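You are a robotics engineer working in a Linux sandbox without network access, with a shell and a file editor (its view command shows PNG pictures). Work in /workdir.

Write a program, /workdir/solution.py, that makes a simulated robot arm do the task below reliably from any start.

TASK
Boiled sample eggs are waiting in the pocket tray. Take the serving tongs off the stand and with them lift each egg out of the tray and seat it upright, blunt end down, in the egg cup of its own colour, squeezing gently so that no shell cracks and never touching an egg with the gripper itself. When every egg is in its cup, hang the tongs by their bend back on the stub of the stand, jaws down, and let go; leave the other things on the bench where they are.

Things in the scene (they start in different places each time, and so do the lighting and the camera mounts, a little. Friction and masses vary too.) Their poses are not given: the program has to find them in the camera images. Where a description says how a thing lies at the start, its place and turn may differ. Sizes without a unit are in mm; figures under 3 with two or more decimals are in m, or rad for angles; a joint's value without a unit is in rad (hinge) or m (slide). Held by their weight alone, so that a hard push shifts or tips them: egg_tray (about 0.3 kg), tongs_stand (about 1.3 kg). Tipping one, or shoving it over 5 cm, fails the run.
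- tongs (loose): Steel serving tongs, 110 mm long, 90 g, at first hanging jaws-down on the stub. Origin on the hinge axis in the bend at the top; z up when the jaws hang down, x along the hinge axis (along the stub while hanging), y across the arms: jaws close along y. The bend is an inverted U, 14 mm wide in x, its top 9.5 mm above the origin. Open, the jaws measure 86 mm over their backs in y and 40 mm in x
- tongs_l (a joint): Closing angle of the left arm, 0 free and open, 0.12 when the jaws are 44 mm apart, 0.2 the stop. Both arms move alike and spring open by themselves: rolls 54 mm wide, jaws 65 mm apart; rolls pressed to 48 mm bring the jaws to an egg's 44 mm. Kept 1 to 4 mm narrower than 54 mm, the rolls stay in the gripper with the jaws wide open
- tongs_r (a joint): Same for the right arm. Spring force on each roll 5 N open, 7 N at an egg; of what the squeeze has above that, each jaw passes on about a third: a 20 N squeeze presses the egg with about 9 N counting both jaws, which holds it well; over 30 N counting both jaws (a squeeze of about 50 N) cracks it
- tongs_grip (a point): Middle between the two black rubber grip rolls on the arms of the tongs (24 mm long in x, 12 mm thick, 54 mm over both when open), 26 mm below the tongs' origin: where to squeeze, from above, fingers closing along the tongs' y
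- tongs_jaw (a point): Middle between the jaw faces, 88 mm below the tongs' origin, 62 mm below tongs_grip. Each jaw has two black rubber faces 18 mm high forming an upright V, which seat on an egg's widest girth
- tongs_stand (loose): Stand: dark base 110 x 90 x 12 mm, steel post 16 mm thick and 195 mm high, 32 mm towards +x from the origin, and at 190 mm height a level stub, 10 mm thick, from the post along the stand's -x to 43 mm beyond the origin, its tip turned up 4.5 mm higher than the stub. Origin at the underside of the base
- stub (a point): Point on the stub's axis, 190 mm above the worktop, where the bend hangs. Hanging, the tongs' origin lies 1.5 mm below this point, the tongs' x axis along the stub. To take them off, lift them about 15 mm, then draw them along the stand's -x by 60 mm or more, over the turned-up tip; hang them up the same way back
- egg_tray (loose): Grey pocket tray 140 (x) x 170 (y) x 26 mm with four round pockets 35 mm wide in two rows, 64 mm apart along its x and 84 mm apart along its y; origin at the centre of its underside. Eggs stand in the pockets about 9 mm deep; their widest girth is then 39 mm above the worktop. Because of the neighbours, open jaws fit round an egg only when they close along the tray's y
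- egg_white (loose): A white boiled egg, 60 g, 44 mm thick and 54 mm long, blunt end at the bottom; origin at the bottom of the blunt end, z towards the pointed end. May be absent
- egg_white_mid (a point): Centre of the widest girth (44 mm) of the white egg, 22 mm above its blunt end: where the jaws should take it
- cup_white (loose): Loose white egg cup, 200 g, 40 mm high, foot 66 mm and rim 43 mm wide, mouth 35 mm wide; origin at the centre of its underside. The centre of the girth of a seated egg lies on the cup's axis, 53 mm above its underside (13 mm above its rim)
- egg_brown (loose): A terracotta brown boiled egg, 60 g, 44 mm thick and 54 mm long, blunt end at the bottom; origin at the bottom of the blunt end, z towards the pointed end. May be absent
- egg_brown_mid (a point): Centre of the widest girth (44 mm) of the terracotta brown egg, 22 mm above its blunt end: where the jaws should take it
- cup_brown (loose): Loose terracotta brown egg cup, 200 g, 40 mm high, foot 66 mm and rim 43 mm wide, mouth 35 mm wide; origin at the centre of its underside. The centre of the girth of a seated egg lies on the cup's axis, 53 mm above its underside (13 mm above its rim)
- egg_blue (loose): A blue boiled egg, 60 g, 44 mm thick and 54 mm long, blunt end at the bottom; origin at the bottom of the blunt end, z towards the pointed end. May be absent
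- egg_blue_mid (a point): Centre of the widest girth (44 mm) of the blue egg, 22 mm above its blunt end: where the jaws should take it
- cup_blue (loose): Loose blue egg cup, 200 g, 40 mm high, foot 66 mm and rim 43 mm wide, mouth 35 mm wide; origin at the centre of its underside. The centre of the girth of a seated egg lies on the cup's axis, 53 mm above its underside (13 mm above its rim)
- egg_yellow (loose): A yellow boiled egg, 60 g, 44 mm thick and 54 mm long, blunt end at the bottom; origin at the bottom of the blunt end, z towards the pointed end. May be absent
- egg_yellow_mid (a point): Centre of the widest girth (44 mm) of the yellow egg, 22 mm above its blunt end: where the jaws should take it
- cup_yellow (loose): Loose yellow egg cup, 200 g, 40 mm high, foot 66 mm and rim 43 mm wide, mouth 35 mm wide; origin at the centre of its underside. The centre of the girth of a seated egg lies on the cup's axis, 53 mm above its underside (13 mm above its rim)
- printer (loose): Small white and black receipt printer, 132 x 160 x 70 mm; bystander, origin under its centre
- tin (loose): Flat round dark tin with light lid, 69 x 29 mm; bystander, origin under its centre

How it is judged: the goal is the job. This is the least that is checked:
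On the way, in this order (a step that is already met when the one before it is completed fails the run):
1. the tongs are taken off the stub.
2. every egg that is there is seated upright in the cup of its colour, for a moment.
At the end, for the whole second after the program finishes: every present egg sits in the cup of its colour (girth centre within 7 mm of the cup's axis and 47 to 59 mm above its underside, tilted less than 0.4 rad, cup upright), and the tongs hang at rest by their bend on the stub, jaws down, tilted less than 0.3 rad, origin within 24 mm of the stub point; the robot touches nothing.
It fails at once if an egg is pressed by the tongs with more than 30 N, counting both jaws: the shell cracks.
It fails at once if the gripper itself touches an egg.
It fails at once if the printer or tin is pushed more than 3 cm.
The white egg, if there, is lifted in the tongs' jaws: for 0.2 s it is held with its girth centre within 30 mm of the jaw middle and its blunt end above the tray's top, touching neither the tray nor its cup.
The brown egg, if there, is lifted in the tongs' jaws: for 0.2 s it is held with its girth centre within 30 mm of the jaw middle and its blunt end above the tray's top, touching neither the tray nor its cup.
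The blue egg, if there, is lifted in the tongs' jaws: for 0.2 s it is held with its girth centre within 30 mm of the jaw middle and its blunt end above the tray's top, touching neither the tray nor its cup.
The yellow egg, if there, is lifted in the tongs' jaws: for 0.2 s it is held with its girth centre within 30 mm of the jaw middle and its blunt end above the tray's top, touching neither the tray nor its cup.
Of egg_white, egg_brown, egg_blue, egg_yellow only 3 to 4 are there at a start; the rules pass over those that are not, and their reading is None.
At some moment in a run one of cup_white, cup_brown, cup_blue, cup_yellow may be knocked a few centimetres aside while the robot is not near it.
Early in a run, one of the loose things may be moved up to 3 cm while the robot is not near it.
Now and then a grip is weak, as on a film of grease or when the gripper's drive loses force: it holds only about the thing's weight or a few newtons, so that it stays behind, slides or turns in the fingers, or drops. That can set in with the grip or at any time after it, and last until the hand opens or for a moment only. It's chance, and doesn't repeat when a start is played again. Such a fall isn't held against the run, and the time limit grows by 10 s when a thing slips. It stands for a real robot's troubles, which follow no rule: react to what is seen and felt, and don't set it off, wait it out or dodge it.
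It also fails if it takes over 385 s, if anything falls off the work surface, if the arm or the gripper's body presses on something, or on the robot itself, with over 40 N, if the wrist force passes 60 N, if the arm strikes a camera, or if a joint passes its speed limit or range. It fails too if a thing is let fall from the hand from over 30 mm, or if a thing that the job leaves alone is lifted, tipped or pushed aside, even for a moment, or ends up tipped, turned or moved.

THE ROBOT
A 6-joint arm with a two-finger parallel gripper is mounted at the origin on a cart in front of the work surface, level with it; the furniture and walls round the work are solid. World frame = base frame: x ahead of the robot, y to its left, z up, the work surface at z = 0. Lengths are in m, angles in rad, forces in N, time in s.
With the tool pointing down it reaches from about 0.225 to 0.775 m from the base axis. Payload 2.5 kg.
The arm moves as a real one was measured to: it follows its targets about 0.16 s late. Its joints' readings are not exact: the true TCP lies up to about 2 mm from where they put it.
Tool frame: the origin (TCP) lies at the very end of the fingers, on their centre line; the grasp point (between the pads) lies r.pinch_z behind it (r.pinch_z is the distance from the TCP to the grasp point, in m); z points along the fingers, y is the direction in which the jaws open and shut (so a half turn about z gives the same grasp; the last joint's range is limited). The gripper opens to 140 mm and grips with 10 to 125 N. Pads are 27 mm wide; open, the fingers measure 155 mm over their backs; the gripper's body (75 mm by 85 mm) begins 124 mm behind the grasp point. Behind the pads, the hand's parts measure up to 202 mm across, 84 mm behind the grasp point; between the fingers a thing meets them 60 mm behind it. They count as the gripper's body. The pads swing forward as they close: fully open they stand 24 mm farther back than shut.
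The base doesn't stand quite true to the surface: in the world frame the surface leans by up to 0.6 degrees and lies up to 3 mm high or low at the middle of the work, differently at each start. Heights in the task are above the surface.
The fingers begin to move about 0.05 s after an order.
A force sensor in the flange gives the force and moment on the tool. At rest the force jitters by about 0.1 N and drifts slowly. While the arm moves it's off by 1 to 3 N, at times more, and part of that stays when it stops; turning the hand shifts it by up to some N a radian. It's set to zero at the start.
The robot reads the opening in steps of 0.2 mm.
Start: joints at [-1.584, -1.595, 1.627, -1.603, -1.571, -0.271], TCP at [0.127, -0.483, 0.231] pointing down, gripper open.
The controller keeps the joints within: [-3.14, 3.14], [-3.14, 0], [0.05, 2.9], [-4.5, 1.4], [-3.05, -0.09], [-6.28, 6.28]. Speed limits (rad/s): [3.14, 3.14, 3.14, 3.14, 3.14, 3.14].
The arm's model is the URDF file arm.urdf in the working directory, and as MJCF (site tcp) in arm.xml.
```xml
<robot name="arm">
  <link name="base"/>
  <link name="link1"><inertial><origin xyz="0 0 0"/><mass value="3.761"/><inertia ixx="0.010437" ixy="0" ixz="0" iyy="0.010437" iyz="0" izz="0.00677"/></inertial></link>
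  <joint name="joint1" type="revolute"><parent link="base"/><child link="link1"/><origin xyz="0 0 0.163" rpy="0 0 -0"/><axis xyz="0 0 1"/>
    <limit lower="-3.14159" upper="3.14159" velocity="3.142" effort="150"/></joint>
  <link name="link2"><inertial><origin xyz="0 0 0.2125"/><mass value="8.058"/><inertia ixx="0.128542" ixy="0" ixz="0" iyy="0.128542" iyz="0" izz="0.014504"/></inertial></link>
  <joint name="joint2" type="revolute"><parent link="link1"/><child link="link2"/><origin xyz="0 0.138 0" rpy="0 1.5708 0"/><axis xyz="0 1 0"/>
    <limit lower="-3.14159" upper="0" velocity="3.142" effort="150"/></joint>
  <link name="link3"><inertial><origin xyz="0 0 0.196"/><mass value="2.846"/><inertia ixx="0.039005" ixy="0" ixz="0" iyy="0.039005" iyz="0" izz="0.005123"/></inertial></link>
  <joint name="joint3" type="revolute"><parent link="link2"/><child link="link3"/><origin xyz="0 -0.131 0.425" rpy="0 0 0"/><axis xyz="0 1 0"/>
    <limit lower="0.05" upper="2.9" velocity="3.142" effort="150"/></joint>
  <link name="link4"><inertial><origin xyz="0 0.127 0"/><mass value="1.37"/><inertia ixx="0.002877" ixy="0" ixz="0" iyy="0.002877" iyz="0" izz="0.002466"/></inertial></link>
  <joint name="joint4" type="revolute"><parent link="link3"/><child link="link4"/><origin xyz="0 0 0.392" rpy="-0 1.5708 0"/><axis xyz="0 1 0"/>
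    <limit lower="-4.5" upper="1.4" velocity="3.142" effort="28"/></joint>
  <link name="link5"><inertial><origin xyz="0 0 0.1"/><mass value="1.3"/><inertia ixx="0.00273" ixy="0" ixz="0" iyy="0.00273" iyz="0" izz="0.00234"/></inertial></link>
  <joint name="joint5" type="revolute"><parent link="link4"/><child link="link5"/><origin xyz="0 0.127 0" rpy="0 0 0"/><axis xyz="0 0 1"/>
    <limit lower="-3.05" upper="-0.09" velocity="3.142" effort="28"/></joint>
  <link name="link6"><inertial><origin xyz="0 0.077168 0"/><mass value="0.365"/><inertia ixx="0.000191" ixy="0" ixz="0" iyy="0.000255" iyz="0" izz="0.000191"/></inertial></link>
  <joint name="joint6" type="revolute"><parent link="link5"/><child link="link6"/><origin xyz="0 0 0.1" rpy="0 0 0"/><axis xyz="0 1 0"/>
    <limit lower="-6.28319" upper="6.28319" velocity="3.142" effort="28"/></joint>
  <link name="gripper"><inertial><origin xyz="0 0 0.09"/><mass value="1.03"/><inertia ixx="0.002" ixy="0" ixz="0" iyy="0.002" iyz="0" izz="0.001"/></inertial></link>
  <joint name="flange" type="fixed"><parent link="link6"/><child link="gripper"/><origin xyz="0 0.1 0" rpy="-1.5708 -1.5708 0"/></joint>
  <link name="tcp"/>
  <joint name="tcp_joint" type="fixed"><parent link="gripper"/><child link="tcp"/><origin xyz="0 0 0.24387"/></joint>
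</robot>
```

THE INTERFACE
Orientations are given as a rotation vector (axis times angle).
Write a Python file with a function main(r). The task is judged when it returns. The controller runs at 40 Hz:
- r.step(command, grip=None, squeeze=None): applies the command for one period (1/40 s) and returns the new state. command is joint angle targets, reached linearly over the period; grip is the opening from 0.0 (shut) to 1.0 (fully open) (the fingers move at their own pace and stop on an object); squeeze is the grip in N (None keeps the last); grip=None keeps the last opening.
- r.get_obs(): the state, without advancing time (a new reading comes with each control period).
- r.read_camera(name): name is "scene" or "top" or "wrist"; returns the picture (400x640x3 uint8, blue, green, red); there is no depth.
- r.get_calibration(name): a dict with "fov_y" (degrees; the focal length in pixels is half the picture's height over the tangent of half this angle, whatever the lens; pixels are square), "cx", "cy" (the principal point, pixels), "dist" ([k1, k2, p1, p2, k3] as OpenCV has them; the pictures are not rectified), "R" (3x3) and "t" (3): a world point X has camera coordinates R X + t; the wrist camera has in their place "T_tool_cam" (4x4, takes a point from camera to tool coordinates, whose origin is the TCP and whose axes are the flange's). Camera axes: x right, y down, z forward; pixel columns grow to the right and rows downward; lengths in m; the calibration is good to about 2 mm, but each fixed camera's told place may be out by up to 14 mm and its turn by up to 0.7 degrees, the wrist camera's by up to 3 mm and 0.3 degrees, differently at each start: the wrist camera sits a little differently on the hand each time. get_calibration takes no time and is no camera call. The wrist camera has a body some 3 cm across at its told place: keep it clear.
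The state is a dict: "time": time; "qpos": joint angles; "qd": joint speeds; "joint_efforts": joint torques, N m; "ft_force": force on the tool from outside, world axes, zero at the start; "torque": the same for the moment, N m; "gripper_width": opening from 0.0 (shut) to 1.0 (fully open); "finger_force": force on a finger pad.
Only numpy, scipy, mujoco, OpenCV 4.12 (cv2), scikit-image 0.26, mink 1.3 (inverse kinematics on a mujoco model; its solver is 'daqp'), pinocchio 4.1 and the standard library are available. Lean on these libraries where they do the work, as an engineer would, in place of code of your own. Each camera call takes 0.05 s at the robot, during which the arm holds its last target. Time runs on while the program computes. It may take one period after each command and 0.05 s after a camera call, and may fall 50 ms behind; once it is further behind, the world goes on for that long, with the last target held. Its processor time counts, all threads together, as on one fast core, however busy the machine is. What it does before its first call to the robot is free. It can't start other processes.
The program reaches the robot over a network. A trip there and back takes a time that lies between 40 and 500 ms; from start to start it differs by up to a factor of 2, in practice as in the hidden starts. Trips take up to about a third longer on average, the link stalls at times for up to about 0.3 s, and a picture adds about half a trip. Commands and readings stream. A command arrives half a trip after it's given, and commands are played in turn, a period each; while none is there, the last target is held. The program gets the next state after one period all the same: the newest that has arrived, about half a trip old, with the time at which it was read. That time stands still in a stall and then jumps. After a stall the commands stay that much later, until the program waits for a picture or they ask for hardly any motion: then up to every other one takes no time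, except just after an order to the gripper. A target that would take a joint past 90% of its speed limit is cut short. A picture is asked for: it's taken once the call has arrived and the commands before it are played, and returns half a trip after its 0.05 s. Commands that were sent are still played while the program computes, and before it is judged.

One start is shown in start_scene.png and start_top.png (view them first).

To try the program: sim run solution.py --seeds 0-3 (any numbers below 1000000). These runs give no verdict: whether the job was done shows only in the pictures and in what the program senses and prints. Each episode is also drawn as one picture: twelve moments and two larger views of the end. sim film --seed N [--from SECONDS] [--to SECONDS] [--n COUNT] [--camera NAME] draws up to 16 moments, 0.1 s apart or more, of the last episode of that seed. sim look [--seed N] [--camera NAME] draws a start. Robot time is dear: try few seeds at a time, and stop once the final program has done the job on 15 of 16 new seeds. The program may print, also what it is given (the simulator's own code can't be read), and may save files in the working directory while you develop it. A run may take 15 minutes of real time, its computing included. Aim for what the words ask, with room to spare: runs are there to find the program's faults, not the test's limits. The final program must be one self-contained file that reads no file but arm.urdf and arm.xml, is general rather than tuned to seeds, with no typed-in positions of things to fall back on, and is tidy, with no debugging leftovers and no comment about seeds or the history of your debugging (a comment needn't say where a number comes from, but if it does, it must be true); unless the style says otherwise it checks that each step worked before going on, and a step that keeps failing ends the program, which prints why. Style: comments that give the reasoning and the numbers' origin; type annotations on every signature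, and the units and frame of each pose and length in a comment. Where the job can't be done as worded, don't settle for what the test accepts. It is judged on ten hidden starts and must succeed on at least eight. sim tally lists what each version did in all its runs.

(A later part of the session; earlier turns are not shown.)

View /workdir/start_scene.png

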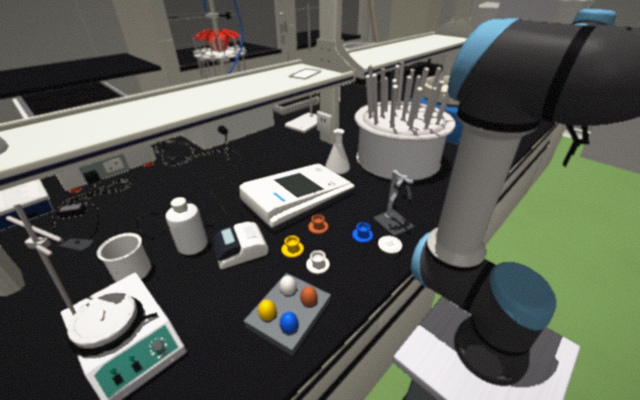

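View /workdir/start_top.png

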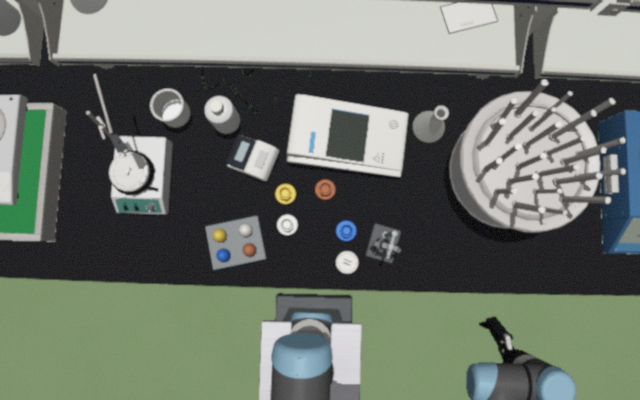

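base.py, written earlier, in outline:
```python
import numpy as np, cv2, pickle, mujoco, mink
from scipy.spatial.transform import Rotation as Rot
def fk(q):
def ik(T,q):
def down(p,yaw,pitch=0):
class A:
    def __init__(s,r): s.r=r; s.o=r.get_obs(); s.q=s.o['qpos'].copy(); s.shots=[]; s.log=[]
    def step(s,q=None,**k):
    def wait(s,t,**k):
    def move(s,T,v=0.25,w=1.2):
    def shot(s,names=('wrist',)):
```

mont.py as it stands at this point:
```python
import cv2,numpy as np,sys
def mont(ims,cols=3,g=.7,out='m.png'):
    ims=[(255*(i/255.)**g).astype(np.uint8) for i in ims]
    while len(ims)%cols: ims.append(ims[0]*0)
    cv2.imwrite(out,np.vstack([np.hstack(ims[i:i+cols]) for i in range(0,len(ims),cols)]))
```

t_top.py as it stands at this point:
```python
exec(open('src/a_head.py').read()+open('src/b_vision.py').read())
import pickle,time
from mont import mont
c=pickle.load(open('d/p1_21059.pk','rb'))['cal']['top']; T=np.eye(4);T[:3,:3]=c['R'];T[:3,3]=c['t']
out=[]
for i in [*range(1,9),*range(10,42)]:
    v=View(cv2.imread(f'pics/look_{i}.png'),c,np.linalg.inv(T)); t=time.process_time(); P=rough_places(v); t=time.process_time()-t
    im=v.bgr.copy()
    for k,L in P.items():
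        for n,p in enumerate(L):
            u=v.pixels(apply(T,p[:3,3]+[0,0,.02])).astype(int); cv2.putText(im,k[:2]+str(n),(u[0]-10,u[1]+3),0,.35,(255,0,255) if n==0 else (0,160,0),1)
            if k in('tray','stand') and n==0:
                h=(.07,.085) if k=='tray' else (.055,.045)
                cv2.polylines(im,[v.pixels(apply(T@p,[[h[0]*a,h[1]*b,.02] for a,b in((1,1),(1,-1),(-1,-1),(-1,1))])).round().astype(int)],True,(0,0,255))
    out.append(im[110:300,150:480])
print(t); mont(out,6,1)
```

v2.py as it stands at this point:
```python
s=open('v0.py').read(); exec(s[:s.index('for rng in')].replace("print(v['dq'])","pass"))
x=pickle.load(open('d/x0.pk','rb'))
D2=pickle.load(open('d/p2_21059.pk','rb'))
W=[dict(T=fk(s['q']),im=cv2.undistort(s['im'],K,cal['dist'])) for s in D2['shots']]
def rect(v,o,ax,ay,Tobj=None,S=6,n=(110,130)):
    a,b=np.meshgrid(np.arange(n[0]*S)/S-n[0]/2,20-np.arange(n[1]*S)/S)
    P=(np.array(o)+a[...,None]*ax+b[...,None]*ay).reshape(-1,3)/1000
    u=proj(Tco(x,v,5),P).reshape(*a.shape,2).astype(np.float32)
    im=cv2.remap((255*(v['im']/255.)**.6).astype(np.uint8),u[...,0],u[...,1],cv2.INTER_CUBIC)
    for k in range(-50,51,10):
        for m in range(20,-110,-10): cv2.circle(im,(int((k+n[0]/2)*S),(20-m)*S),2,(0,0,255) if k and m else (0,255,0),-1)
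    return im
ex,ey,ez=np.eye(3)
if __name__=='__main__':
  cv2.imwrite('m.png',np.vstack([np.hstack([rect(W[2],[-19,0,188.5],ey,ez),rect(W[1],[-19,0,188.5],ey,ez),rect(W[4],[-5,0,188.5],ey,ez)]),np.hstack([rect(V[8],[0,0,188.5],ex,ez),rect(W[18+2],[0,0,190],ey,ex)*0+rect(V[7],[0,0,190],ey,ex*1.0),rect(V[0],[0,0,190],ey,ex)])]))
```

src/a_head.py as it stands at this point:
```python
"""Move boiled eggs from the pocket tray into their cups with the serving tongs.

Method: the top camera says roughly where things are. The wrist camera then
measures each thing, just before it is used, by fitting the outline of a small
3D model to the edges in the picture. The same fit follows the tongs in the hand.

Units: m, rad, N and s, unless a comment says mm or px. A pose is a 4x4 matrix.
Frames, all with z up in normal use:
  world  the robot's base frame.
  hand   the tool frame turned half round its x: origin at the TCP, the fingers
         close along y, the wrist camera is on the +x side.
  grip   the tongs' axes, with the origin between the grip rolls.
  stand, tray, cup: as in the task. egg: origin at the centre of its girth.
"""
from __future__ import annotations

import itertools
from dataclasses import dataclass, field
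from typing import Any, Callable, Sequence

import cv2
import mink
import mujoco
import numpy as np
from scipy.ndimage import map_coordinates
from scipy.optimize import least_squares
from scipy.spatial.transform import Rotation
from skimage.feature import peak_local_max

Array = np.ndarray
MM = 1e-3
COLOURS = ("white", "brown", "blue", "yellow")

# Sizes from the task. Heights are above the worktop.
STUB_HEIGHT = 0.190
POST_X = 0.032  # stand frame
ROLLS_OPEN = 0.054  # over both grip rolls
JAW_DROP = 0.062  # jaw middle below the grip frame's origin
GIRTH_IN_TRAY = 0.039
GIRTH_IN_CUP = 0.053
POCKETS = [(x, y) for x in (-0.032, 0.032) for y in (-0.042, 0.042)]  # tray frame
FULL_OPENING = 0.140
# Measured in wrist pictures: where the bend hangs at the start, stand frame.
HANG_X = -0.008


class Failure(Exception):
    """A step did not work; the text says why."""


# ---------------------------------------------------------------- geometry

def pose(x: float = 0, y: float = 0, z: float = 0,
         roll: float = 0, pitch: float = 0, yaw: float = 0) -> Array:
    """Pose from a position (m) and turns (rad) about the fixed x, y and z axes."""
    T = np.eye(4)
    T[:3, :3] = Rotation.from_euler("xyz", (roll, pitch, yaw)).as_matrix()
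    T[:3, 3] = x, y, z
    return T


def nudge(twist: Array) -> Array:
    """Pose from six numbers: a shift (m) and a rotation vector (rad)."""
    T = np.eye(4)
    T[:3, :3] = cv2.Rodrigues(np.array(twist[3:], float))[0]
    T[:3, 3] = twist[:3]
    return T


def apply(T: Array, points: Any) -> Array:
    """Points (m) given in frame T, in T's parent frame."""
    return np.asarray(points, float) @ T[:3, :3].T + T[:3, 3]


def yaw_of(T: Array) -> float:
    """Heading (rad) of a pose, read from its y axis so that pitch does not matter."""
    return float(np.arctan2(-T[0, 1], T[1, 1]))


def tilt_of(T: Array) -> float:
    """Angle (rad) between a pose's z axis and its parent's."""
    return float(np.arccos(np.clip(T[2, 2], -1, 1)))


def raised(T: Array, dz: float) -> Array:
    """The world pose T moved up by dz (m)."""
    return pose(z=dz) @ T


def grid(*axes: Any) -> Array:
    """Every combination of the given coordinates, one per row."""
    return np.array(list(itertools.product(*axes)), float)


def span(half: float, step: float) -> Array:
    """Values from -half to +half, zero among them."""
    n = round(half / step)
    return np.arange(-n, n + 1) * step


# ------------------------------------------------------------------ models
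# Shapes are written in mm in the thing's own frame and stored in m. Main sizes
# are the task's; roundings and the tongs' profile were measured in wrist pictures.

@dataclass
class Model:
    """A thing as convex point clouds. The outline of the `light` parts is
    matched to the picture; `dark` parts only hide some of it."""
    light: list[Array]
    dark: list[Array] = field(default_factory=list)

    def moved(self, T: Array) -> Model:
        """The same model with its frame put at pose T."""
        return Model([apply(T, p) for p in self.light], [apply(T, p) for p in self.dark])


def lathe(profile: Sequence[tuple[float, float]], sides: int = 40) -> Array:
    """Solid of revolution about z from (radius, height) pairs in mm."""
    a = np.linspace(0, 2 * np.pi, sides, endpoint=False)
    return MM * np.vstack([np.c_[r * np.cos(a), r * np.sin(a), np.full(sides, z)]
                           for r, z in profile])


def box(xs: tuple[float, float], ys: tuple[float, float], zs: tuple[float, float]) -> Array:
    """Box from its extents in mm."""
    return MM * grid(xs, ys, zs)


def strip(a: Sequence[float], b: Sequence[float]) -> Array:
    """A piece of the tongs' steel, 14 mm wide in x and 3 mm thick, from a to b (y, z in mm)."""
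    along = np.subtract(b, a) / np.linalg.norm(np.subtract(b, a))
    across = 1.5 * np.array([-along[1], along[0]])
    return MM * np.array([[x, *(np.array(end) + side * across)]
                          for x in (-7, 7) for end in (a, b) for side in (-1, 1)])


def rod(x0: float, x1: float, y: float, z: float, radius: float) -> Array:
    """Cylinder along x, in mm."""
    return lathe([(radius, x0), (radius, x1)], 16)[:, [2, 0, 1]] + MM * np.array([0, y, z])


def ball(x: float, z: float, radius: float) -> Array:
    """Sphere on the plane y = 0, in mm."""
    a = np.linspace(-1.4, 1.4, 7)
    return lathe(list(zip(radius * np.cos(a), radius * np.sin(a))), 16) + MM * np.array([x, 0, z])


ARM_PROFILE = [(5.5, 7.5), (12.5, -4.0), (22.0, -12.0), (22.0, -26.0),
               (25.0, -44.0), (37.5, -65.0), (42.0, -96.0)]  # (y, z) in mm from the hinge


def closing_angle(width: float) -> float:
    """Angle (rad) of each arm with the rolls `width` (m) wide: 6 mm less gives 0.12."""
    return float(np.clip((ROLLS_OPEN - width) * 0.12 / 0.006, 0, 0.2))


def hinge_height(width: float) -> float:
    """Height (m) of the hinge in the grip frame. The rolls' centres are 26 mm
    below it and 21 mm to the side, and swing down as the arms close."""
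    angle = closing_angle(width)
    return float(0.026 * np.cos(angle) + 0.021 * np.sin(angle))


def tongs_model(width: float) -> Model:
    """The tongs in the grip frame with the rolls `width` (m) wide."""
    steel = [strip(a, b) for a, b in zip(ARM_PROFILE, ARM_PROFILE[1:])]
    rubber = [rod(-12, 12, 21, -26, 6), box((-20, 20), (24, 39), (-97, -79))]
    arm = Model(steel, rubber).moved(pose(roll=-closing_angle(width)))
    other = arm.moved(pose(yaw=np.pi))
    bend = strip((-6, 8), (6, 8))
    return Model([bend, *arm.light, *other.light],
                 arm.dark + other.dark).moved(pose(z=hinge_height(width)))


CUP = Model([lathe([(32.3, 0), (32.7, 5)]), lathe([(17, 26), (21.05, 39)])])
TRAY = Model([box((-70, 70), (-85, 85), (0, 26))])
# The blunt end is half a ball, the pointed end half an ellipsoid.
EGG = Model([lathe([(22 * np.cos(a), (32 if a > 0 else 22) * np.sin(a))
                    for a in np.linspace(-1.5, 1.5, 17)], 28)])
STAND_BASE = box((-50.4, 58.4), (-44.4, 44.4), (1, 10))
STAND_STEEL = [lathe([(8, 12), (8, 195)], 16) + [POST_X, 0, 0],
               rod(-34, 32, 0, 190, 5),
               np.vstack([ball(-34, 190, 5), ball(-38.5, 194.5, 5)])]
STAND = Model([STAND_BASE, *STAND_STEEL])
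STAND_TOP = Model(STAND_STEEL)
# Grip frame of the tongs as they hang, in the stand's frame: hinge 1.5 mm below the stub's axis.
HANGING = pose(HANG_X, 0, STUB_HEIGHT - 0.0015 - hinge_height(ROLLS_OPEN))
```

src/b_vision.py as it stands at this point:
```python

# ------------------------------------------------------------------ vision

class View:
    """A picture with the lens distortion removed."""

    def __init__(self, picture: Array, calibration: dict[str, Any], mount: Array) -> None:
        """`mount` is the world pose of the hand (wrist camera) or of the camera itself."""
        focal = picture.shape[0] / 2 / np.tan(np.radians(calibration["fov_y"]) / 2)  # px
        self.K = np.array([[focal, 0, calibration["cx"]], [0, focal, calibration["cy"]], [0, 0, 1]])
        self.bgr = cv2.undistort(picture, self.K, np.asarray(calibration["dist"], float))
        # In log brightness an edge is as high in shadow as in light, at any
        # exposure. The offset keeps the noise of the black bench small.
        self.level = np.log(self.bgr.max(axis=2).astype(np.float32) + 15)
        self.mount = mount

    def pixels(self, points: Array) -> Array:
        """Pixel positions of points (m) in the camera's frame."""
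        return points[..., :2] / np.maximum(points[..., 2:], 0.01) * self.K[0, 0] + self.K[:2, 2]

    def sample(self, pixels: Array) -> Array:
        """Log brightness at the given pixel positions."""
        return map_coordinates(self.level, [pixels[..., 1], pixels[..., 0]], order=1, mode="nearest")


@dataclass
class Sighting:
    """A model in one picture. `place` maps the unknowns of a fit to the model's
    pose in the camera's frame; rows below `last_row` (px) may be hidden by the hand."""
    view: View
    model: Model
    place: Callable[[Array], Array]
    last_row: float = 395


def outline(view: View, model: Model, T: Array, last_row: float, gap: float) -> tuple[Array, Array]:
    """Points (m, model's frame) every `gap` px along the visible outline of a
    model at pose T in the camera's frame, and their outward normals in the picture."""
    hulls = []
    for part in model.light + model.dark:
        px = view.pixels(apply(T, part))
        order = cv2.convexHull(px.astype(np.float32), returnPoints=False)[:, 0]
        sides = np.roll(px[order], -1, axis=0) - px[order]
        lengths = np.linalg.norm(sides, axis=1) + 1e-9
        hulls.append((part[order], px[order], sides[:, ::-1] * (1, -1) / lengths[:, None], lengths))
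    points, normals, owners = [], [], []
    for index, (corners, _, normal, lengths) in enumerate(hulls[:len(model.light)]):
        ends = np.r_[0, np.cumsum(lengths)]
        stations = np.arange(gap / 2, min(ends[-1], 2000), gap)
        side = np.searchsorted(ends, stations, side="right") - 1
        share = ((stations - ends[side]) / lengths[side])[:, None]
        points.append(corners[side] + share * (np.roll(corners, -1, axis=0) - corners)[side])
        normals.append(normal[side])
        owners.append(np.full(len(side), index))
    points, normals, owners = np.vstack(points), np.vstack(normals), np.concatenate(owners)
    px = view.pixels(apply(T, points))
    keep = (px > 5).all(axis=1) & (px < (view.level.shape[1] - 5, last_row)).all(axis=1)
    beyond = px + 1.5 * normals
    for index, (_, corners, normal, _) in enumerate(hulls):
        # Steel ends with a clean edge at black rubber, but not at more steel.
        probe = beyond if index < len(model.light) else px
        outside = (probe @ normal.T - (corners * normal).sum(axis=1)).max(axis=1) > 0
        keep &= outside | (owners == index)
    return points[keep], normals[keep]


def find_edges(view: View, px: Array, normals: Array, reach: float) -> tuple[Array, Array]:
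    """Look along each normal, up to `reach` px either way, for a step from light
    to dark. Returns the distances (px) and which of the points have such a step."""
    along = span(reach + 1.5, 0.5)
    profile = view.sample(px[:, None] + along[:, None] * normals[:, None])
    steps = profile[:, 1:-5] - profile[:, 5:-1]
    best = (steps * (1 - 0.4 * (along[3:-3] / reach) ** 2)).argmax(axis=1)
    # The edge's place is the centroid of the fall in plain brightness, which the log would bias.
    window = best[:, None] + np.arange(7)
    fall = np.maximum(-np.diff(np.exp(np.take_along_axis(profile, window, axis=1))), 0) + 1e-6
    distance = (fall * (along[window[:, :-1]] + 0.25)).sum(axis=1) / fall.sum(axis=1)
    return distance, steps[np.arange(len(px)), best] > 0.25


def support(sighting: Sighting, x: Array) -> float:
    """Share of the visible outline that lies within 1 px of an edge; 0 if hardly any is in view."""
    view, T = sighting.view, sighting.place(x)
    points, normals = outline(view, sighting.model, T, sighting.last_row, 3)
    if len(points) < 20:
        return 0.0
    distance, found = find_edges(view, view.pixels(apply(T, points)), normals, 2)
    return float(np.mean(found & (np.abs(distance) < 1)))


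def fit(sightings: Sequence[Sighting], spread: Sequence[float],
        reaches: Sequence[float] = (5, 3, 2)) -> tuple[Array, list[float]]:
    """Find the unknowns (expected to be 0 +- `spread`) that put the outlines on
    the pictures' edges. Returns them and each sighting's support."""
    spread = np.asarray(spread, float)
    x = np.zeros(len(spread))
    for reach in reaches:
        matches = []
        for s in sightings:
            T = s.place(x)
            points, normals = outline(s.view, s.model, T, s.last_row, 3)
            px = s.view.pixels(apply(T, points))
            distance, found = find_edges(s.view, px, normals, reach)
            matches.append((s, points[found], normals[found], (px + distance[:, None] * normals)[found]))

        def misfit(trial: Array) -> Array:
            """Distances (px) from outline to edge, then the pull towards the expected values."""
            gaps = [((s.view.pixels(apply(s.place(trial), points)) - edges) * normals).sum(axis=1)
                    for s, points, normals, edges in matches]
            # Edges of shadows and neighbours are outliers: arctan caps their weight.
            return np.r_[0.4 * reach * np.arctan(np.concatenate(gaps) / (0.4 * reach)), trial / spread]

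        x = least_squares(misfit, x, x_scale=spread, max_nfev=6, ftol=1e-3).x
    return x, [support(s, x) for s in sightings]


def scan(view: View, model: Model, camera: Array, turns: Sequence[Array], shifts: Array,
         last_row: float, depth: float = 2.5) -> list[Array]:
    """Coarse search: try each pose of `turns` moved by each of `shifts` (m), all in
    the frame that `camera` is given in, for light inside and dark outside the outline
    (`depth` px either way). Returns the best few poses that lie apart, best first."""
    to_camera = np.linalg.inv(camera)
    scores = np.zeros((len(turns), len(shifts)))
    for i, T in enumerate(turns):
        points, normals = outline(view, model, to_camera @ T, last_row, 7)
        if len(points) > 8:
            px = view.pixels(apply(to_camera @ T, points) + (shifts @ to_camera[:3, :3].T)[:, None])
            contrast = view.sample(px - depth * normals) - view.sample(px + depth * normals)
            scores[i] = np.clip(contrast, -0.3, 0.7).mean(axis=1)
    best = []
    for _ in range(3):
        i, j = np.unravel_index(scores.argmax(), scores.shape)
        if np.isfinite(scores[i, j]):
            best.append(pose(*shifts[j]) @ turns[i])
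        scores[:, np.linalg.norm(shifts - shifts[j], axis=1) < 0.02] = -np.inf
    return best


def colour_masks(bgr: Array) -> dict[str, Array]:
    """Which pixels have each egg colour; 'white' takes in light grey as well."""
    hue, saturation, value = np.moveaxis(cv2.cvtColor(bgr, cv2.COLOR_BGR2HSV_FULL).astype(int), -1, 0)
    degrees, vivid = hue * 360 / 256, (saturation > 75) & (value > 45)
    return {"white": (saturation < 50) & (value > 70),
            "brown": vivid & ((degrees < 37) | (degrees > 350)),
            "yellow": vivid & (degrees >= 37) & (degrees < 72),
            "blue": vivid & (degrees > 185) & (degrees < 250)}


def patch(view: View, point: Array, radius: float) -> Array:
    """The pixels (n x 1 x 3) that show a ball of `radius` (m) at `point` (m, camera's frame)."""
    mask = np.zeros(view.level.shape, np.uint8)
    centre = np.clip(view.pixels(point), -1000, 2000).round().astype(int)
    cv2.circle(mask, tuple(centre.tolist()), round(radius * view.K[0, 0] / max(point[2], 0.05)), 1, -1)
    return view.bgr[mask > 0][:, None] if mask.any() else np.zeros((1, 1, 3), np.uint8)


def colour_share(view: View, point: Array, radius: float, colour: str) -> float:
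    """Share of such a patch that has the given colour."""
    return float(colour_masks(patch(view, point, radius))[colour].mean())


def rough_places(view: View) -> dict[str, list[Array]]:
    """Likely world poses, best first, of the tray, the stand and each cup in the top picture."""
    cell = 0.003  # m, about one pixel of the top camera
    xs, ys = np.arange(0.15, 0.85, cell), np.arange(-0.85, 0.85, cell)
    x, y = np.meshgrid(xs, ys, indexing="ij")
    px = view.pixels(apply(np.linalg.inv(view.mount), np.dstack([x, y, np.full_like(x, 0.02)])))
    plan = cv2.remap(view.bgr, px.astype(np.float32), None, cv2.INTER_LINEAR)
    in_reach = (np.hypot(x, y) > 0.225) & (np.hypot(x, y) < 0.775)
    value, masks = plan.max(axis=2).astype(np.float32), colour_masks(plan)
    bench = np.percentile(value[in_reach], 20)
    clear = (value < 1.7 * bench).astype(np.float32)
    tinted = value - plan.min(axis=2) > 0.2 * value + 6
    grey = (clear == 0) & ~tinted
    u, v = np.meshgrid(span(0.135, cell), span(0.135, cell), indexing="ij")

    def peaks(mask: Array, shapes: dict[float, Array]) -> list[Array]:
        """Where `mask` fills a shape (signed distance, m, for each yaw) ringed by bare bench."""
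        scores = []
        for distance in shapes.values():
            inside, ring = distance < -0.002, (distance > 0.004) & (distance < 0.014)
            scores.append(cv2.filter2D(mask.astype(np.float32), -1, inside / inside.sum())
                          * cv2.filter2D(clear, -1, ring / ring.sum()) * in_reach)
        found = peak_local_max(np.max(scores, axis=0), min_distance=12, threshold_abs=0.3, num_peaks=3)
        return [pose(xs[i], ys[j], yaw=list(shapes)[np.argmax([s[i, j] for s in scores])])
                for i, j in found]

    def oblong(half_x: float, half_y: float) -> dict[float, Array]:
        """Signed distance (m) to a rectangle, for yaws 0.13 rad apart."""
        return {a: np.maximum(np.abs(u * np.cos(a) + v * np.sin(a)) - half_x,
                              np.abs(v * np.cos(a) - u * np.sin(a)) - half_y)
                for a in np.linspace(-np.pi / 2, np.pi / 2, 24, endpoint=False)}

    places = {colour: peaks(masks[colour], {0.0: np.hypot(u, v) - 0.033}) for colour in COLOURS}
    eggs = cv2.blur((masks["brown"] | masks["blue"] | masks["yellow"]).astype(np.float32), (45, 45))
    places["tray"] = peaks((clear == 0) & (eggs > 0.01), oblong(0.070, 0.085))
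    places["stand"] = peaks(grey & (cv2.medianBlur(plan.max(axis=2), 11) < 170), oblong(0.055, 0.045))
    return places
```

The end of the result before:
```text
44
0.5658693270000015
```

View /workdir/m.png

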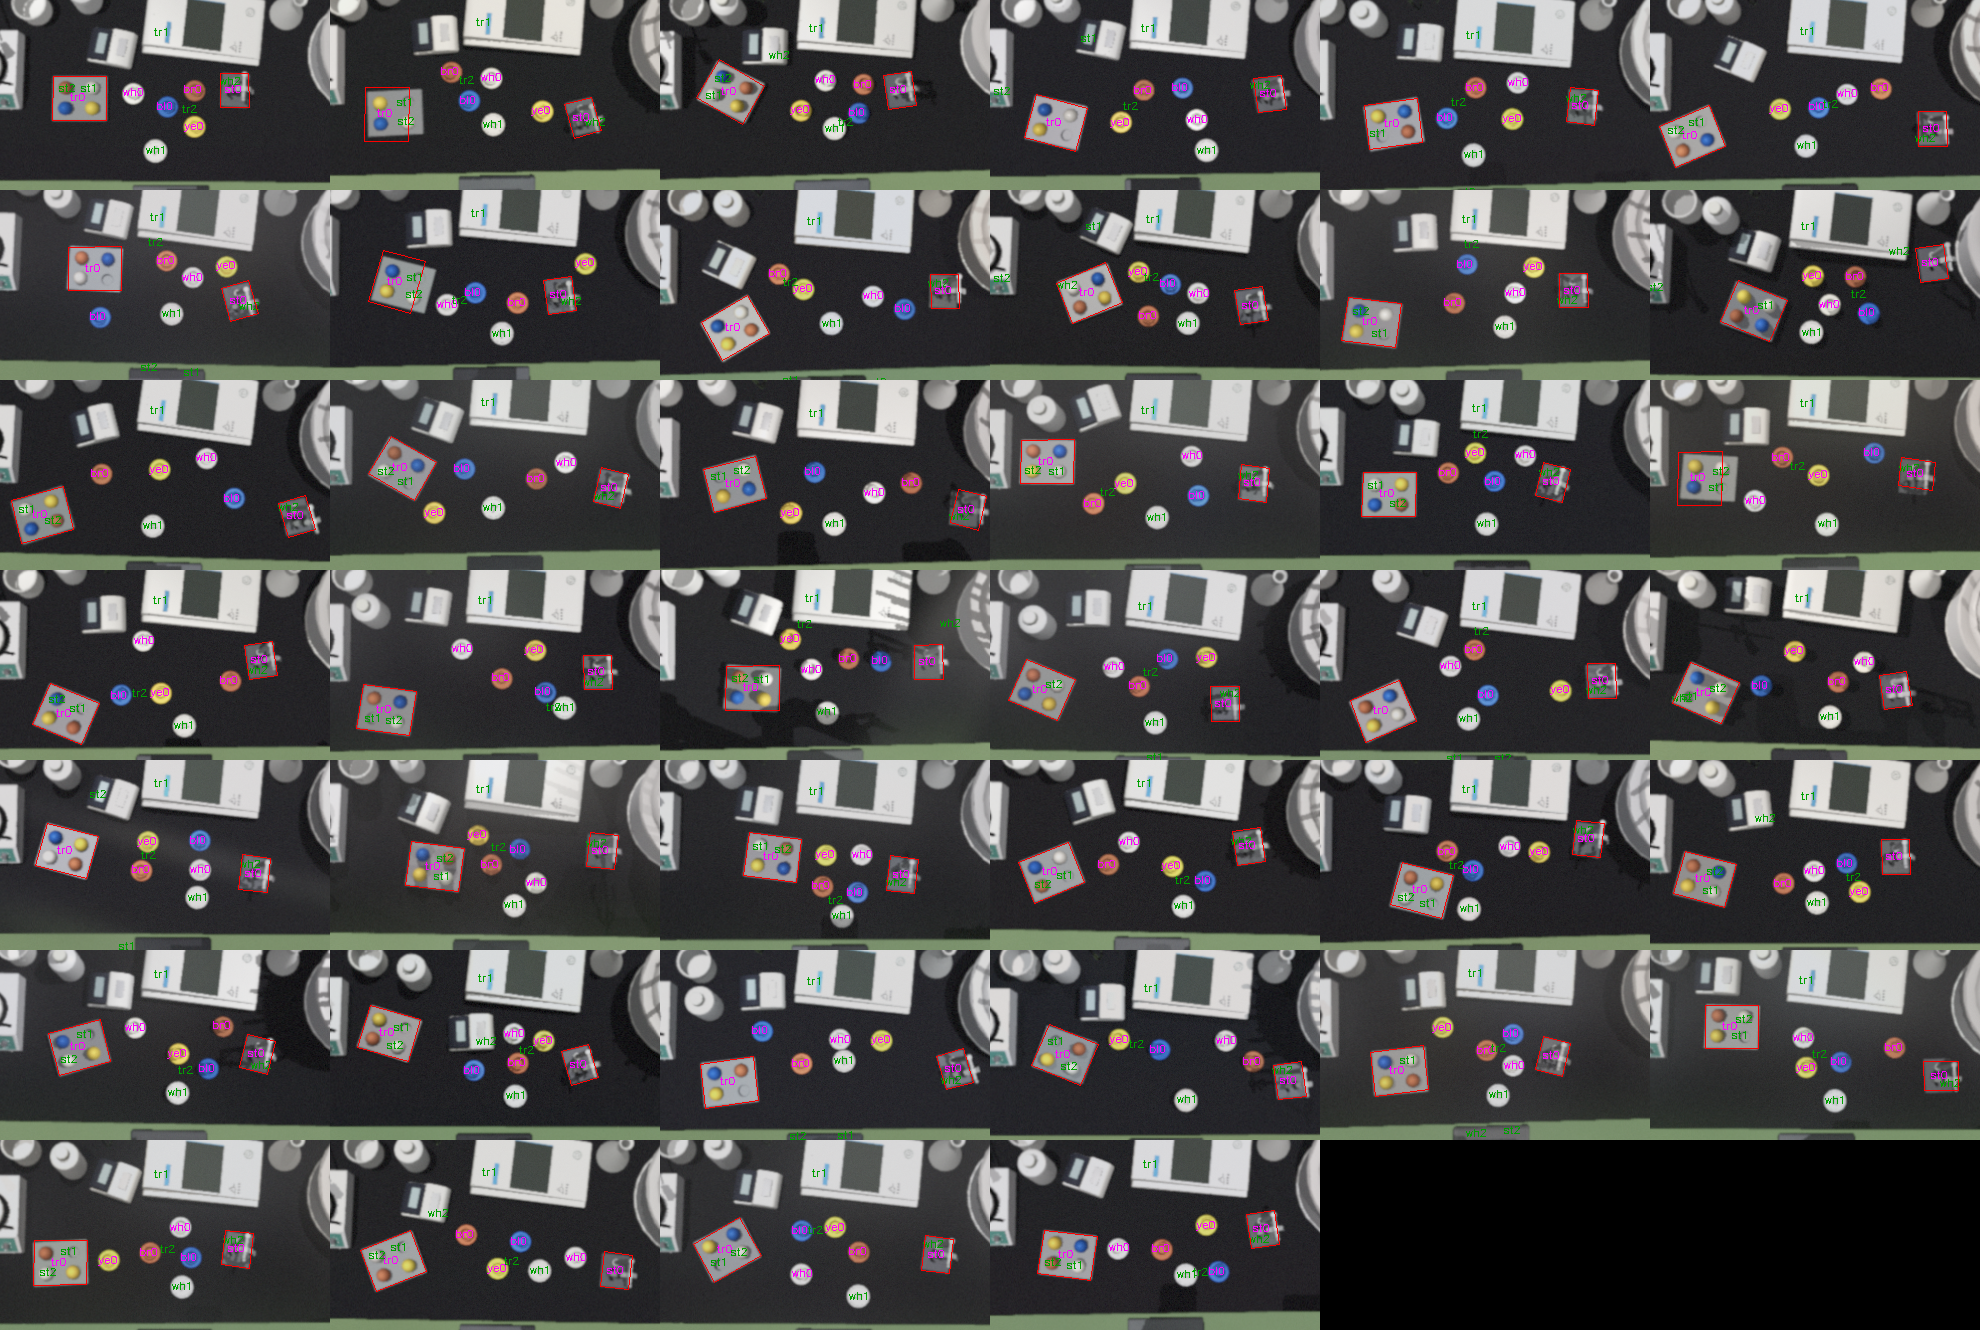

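```bash
cd /workdir; sed -i 's/(45, 45))/(71, 71))/; s/eggs > 0.01/eggs > 0.005/' src/b_vision.py; cat > t_geo.py <<'E'
import pickle,time,sys
exec(open('src/a_head.py').read()+open('src/b_vision.py').read())
import base
from mont import mont
from scipy.optimize import minimize
np.set_printoptions(precision=2,suppress=True,linewidth=170)
D1=pickle.load(open('d/p1_21059.pk','rb'));D2=pickle.load(open('d/p2_21059.pk','rb')); cal=D1['cal']['wrist']
F=pose(roll=np.pi); x0=pickle.load(open('d/x0.pk','rb'))
HE=F@cal['T_tool_cam']@nudge(x0[:6])
def mk(s): return View(s['im'],cal,base.fk(s['q'])@F)
V=[mk(D1['shots'][i]) for i in (2,6,7,8,9,10)]+[mk(D2['shots'][i]) for i in (0,1,2,3,4)]
def draw(v,model,T,S=4,h=70,c=None):
    p,n=outline(v,model,T,395,1.5); px=v.pixels(apply(T,p)); c=(px.min(0)+px.max(0))/2 if c is None else c
    A=np.array([[S,0,-S*(c[0]-h)],[0,S,-S*(c[1]-h)]]); im=cv2.warpAffine(v.bgr,A,(2*h*S,2*h*S),flags=cv2.INTER_CUBIC)
    for u in px: cv2.circle(im,tuple((A@[*u,1]).round().astype(int)),1,(255,0,255),-1)
    return im
if __name__=='__main__':
  S0=pose(.544,-.2033,.002,yaw=-.067); tm=tongs_model(.054).moved(HANGING)
  def cam(v): return np.linalg.inv(v.mount@HE)
  SS=[];TT=[]
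  for v in V:
    x,s=fit([Sighting(v,Model(STAND.light,tm.light+tm.dark),lambda x:cam(v)@S0@nudge(x))],[.003]*3+[.01]*3); SS.append(S0@nudge(x)); print(x*1000,s)
  def cost(g,show=False):
    global ARM_PROFILE
    ARM_PROFILE=[tuple(r) for r in g[:14].reshape(7,2)]
    t=tongs_model(.054); c=0; out=[]
    for v,S in zip(V,SS):
        T=S@HANGING@nudge(g[14:]*[1e-3,1e-3,1e-3,.01,.01,.01]); m=Model(t.light,t.dark+[apply(np.linalg.inv(T)@S,p) for p in STAND_STEEL])
        p,n=outline(v,m,cam(v)@T,395,2); d,f=find_edges(v,v.pixels(apply(cam(v)@T,p)),n,3); c+=np.mean(np.where(f,d*d/(d*d+1),.9))
        if show: out.append(draw(v,Model(t.light+[apply(np.linalg.inv(T)@S,p) for p in STAND.light],t.dark),cam(v)@T,3,80))
    if show: mont(out,4,.6)
    return c+0.002*((g-g0)**2).sum()
  g0=np.r_[np.ravel(ARM_PROFILE),np.zeros(6)]; print(cost(g0))
  r=minimize(cost,g0,method='Powell',options=dict(maxfev=2500,xtol=.05)); print(r.fun,r.x[:14].reshape(7,2),r.x[14:]); cost(r.x,True)
E
time python t_geo.py
```

View /workdir/m.png

```text
[-0.25 -0.01 -1.35  4.2  -2.03  2.4 ] [0.9824561403508771]
[-0.36  0.2  -2.04  5.42 -3.63  1.84] [0.9727272727272728]
[ 0.05  0.01 -2.28  2.75 -6.04 -4.14] [0.992]
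[ 0.24  0.11 -2.35  2.54  2.91 -0.02] [0.8632478632478633]
[-0.09 -0.28 -2.49  2.93 -2.2   0.77] [0.9503105590062112]
[ 0.27 -2.02 -2.06 -0.11 -2.73 -0.74] [0.9207920792079208]
[-0.05  0.32 -2.79  5.47 -3.11  1.75] [0.9560439560439561]
[ 1.35  1.08 -4.1   8.51 -1.8  -1.87] [0.7265625]
[ 1.04  1.16 -3.88  8.57  1.18 -2.22] [0.726027397260274]
[-0.24  0.23 -2.38  4.41 -3.72  3.38] [1.0]
[-0.15  0.23 -1.41  5.01 -3.73  2.08] [0.9936305732484076]
3.773821007116125
2.7090444200779795 [[  4.12   8.45]
 [ 12.22  -3.7 ]
 [ 21.96 -11.91]
 [ 20.81 -26.25]
 [ 24.98 -44.36]
 [ 38.54 -66.73]
 [ 41.69 -94.11]] [-0.13  0.07 -0.25  0.    0.83 -0.19]

real	0m43.704s
user	0m44.254s
sys	0m0.116s
```

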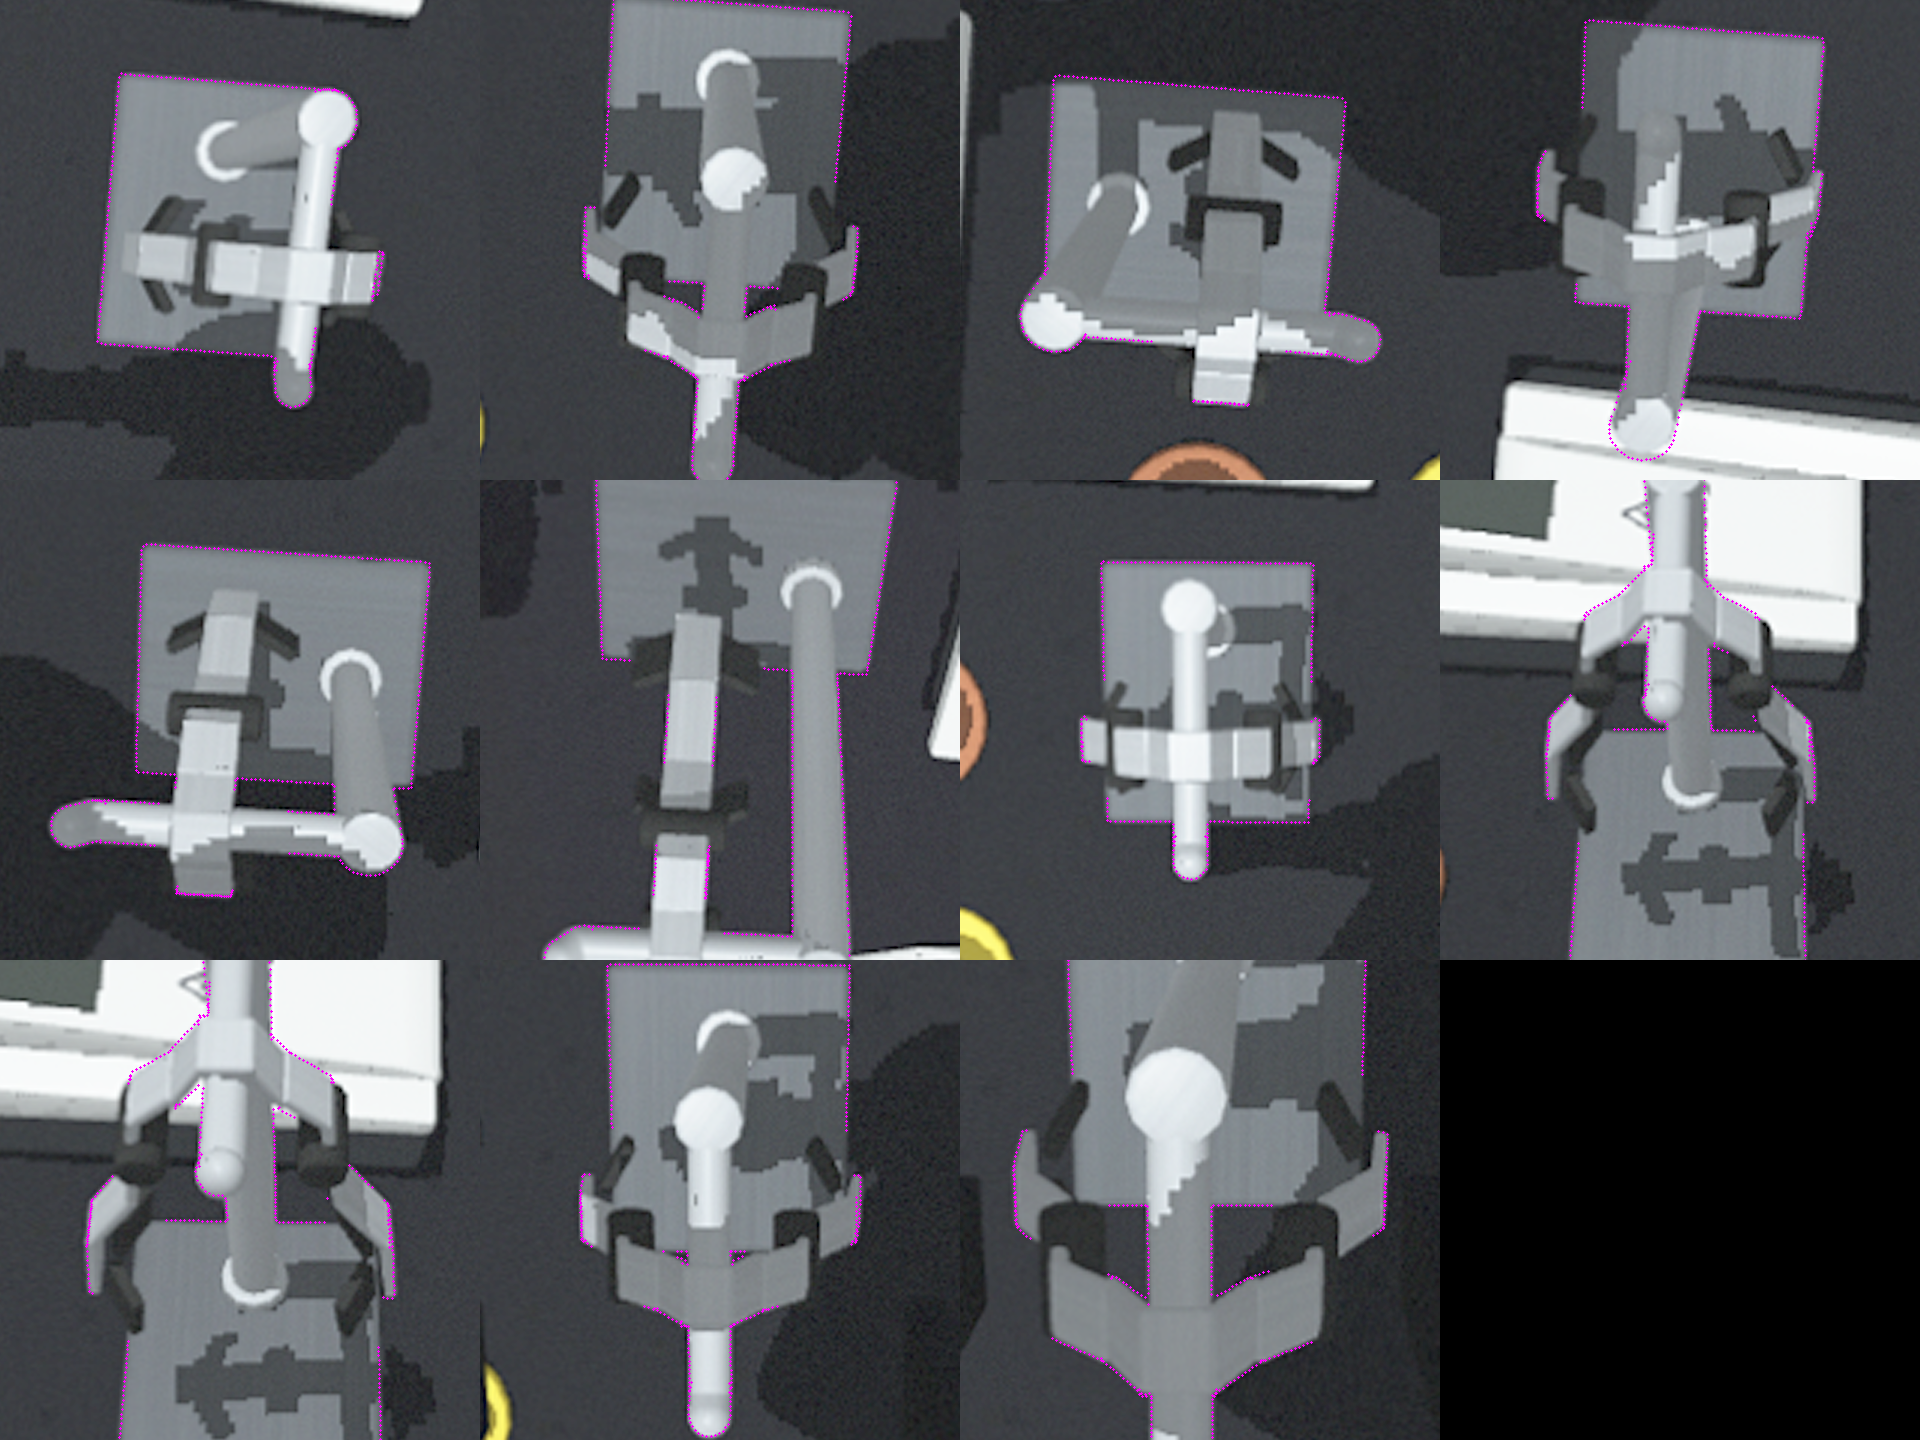

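```bash
cd /workdir; python - <<'E'
s=open('src/a_head.py').read()
s=s.replace('''[(5.5, 7.5), (12.5, -4.0), (22.0, -12.0), (22.0, -26.0),
               (25.0, -44.0), (37.5, -65.0), (42.0, -96.0)]''','''[(4.5, 8.0), (12.2, -3.7), (22.0, -11.9), (21.0, -26.0),
               (25.0, -44.4), (38.5, -66.7), (41.7, -94.5)]''').replace("strip((-6, 8), (6, 8))","strip((-5.5, 8), (5.5, 8))")
s=s.replace('''CUP = Model''','''def finger_pads(width: float) -> list[Array]:
    """The fingers' ends in the hand frame, `width` (m) apart."""
    half = width / 2 / MM
    return [box((-13.5, 13.5), (side * half, side * (half + 12)), (0, 45)) for side in (-1, 1)]


CUP = Model''')
open('src/a_head.py','w').write(s)
s=open('src/b_vision.py').read()
a=s.index("    beyond = px"); b=s.index("    return points[keep]")
s=s[:a]+'''    depth = apply(T, points)[:, 2]
    for index, (corners, corner_px, normal, _) in enumerate(hulls):
        # Steel shows no edge against more steel, but a clean one in front of black rubber.
        light = index < len(model.light)
        probe = px + 1.5 * normals if light else px
        outside = (probe @ normal.T - (corner_px * normal).sum(axis=1)).max(axis=1) > 0
        keep &= outside | (owners == index if light else depth < apply(T, corners)[:, 2].mean())
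'''+s[b:]
open('src/b_vision.py','w').write(s)
E
cat > t_hand.py <<'E'
exec(open('t_geo.py').read().split("if __name__")[0])
out=[]
for i in (7,8,9,10,12,13,15,16,17,18,19,20,21):
    s=D2['shots'][i]; v=mk(s); w=s['w']*.14; G=pose(z=.0208); t=tongs_model(w)
    m=Model(t.light,t.dark+[apply(np.linalg.inv(G),p) for p in finger_pads(w)])
    x,su=fit([Sighting(v,m,lambda x:np.linalg.inv(HE)@G@nudge(x))],[.004,.001,.004,.005,.05,.005]); print(i,round(w*1e3,1),x*1000,su)
    out.append(draw(v,m,np.linalg.inv(HE)@G@nudge(x),3,65))
mont(out,5,.6)
E
python t_hand.py
```

View /workdir/m.png

```text
7 51.2 [-1.   -0.5  -3.48  0.31  3.99 -0.85] [0.7380952380952381]
8 51.2 [-0.98 -0.49 -3.67  0.64  2.12 -1.04] [0.75]
9 51.2 [-0.73 -0.5  -3.74 -0.01 -7.42  0.  ] [0.6929133858267716]
10 51.2 [-0.54 -0.5  -3.58  0.73 -5.95  0.4 ] [0.664]
12 46.7 [ 0.42 -0.66 -1.34  0.53 -6.69  0.02] [0.5748031496062992]
13 46.7 [ 0.22 -0.61 -1.57  1.65 -4.41 -0.01] [0.592]
15 46.7 [  1.24  -0.63  -0.87   2.21 -27.29  -0.1 ] [0.5158730158730159]
16 46.5 [  1.25  -0.65  -0.62   0.78 -22.29  -0.73] [0.6299212598425197]
17 46.5 [  1.16  -0.65  -0.62   1.28 -21.73  -0.01] [0.6377952755905512]
18 51.6 [-1.03 -0.47 -3.66  1.45  1.3  -0.97] [0.7421875]
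19 51.6 [-1.11 -0.48 -3.71  1.23  3.31 -0.27] [0.7401574803149606]
20 51.6 [-1.13 -0.47 -3.53  1.47  2.36 -0.27] [0.6796875]
21 51.6 [-1.1  -0.47 -3.79  1.22  2.49 -0.78] [0.7480314960629921]
```

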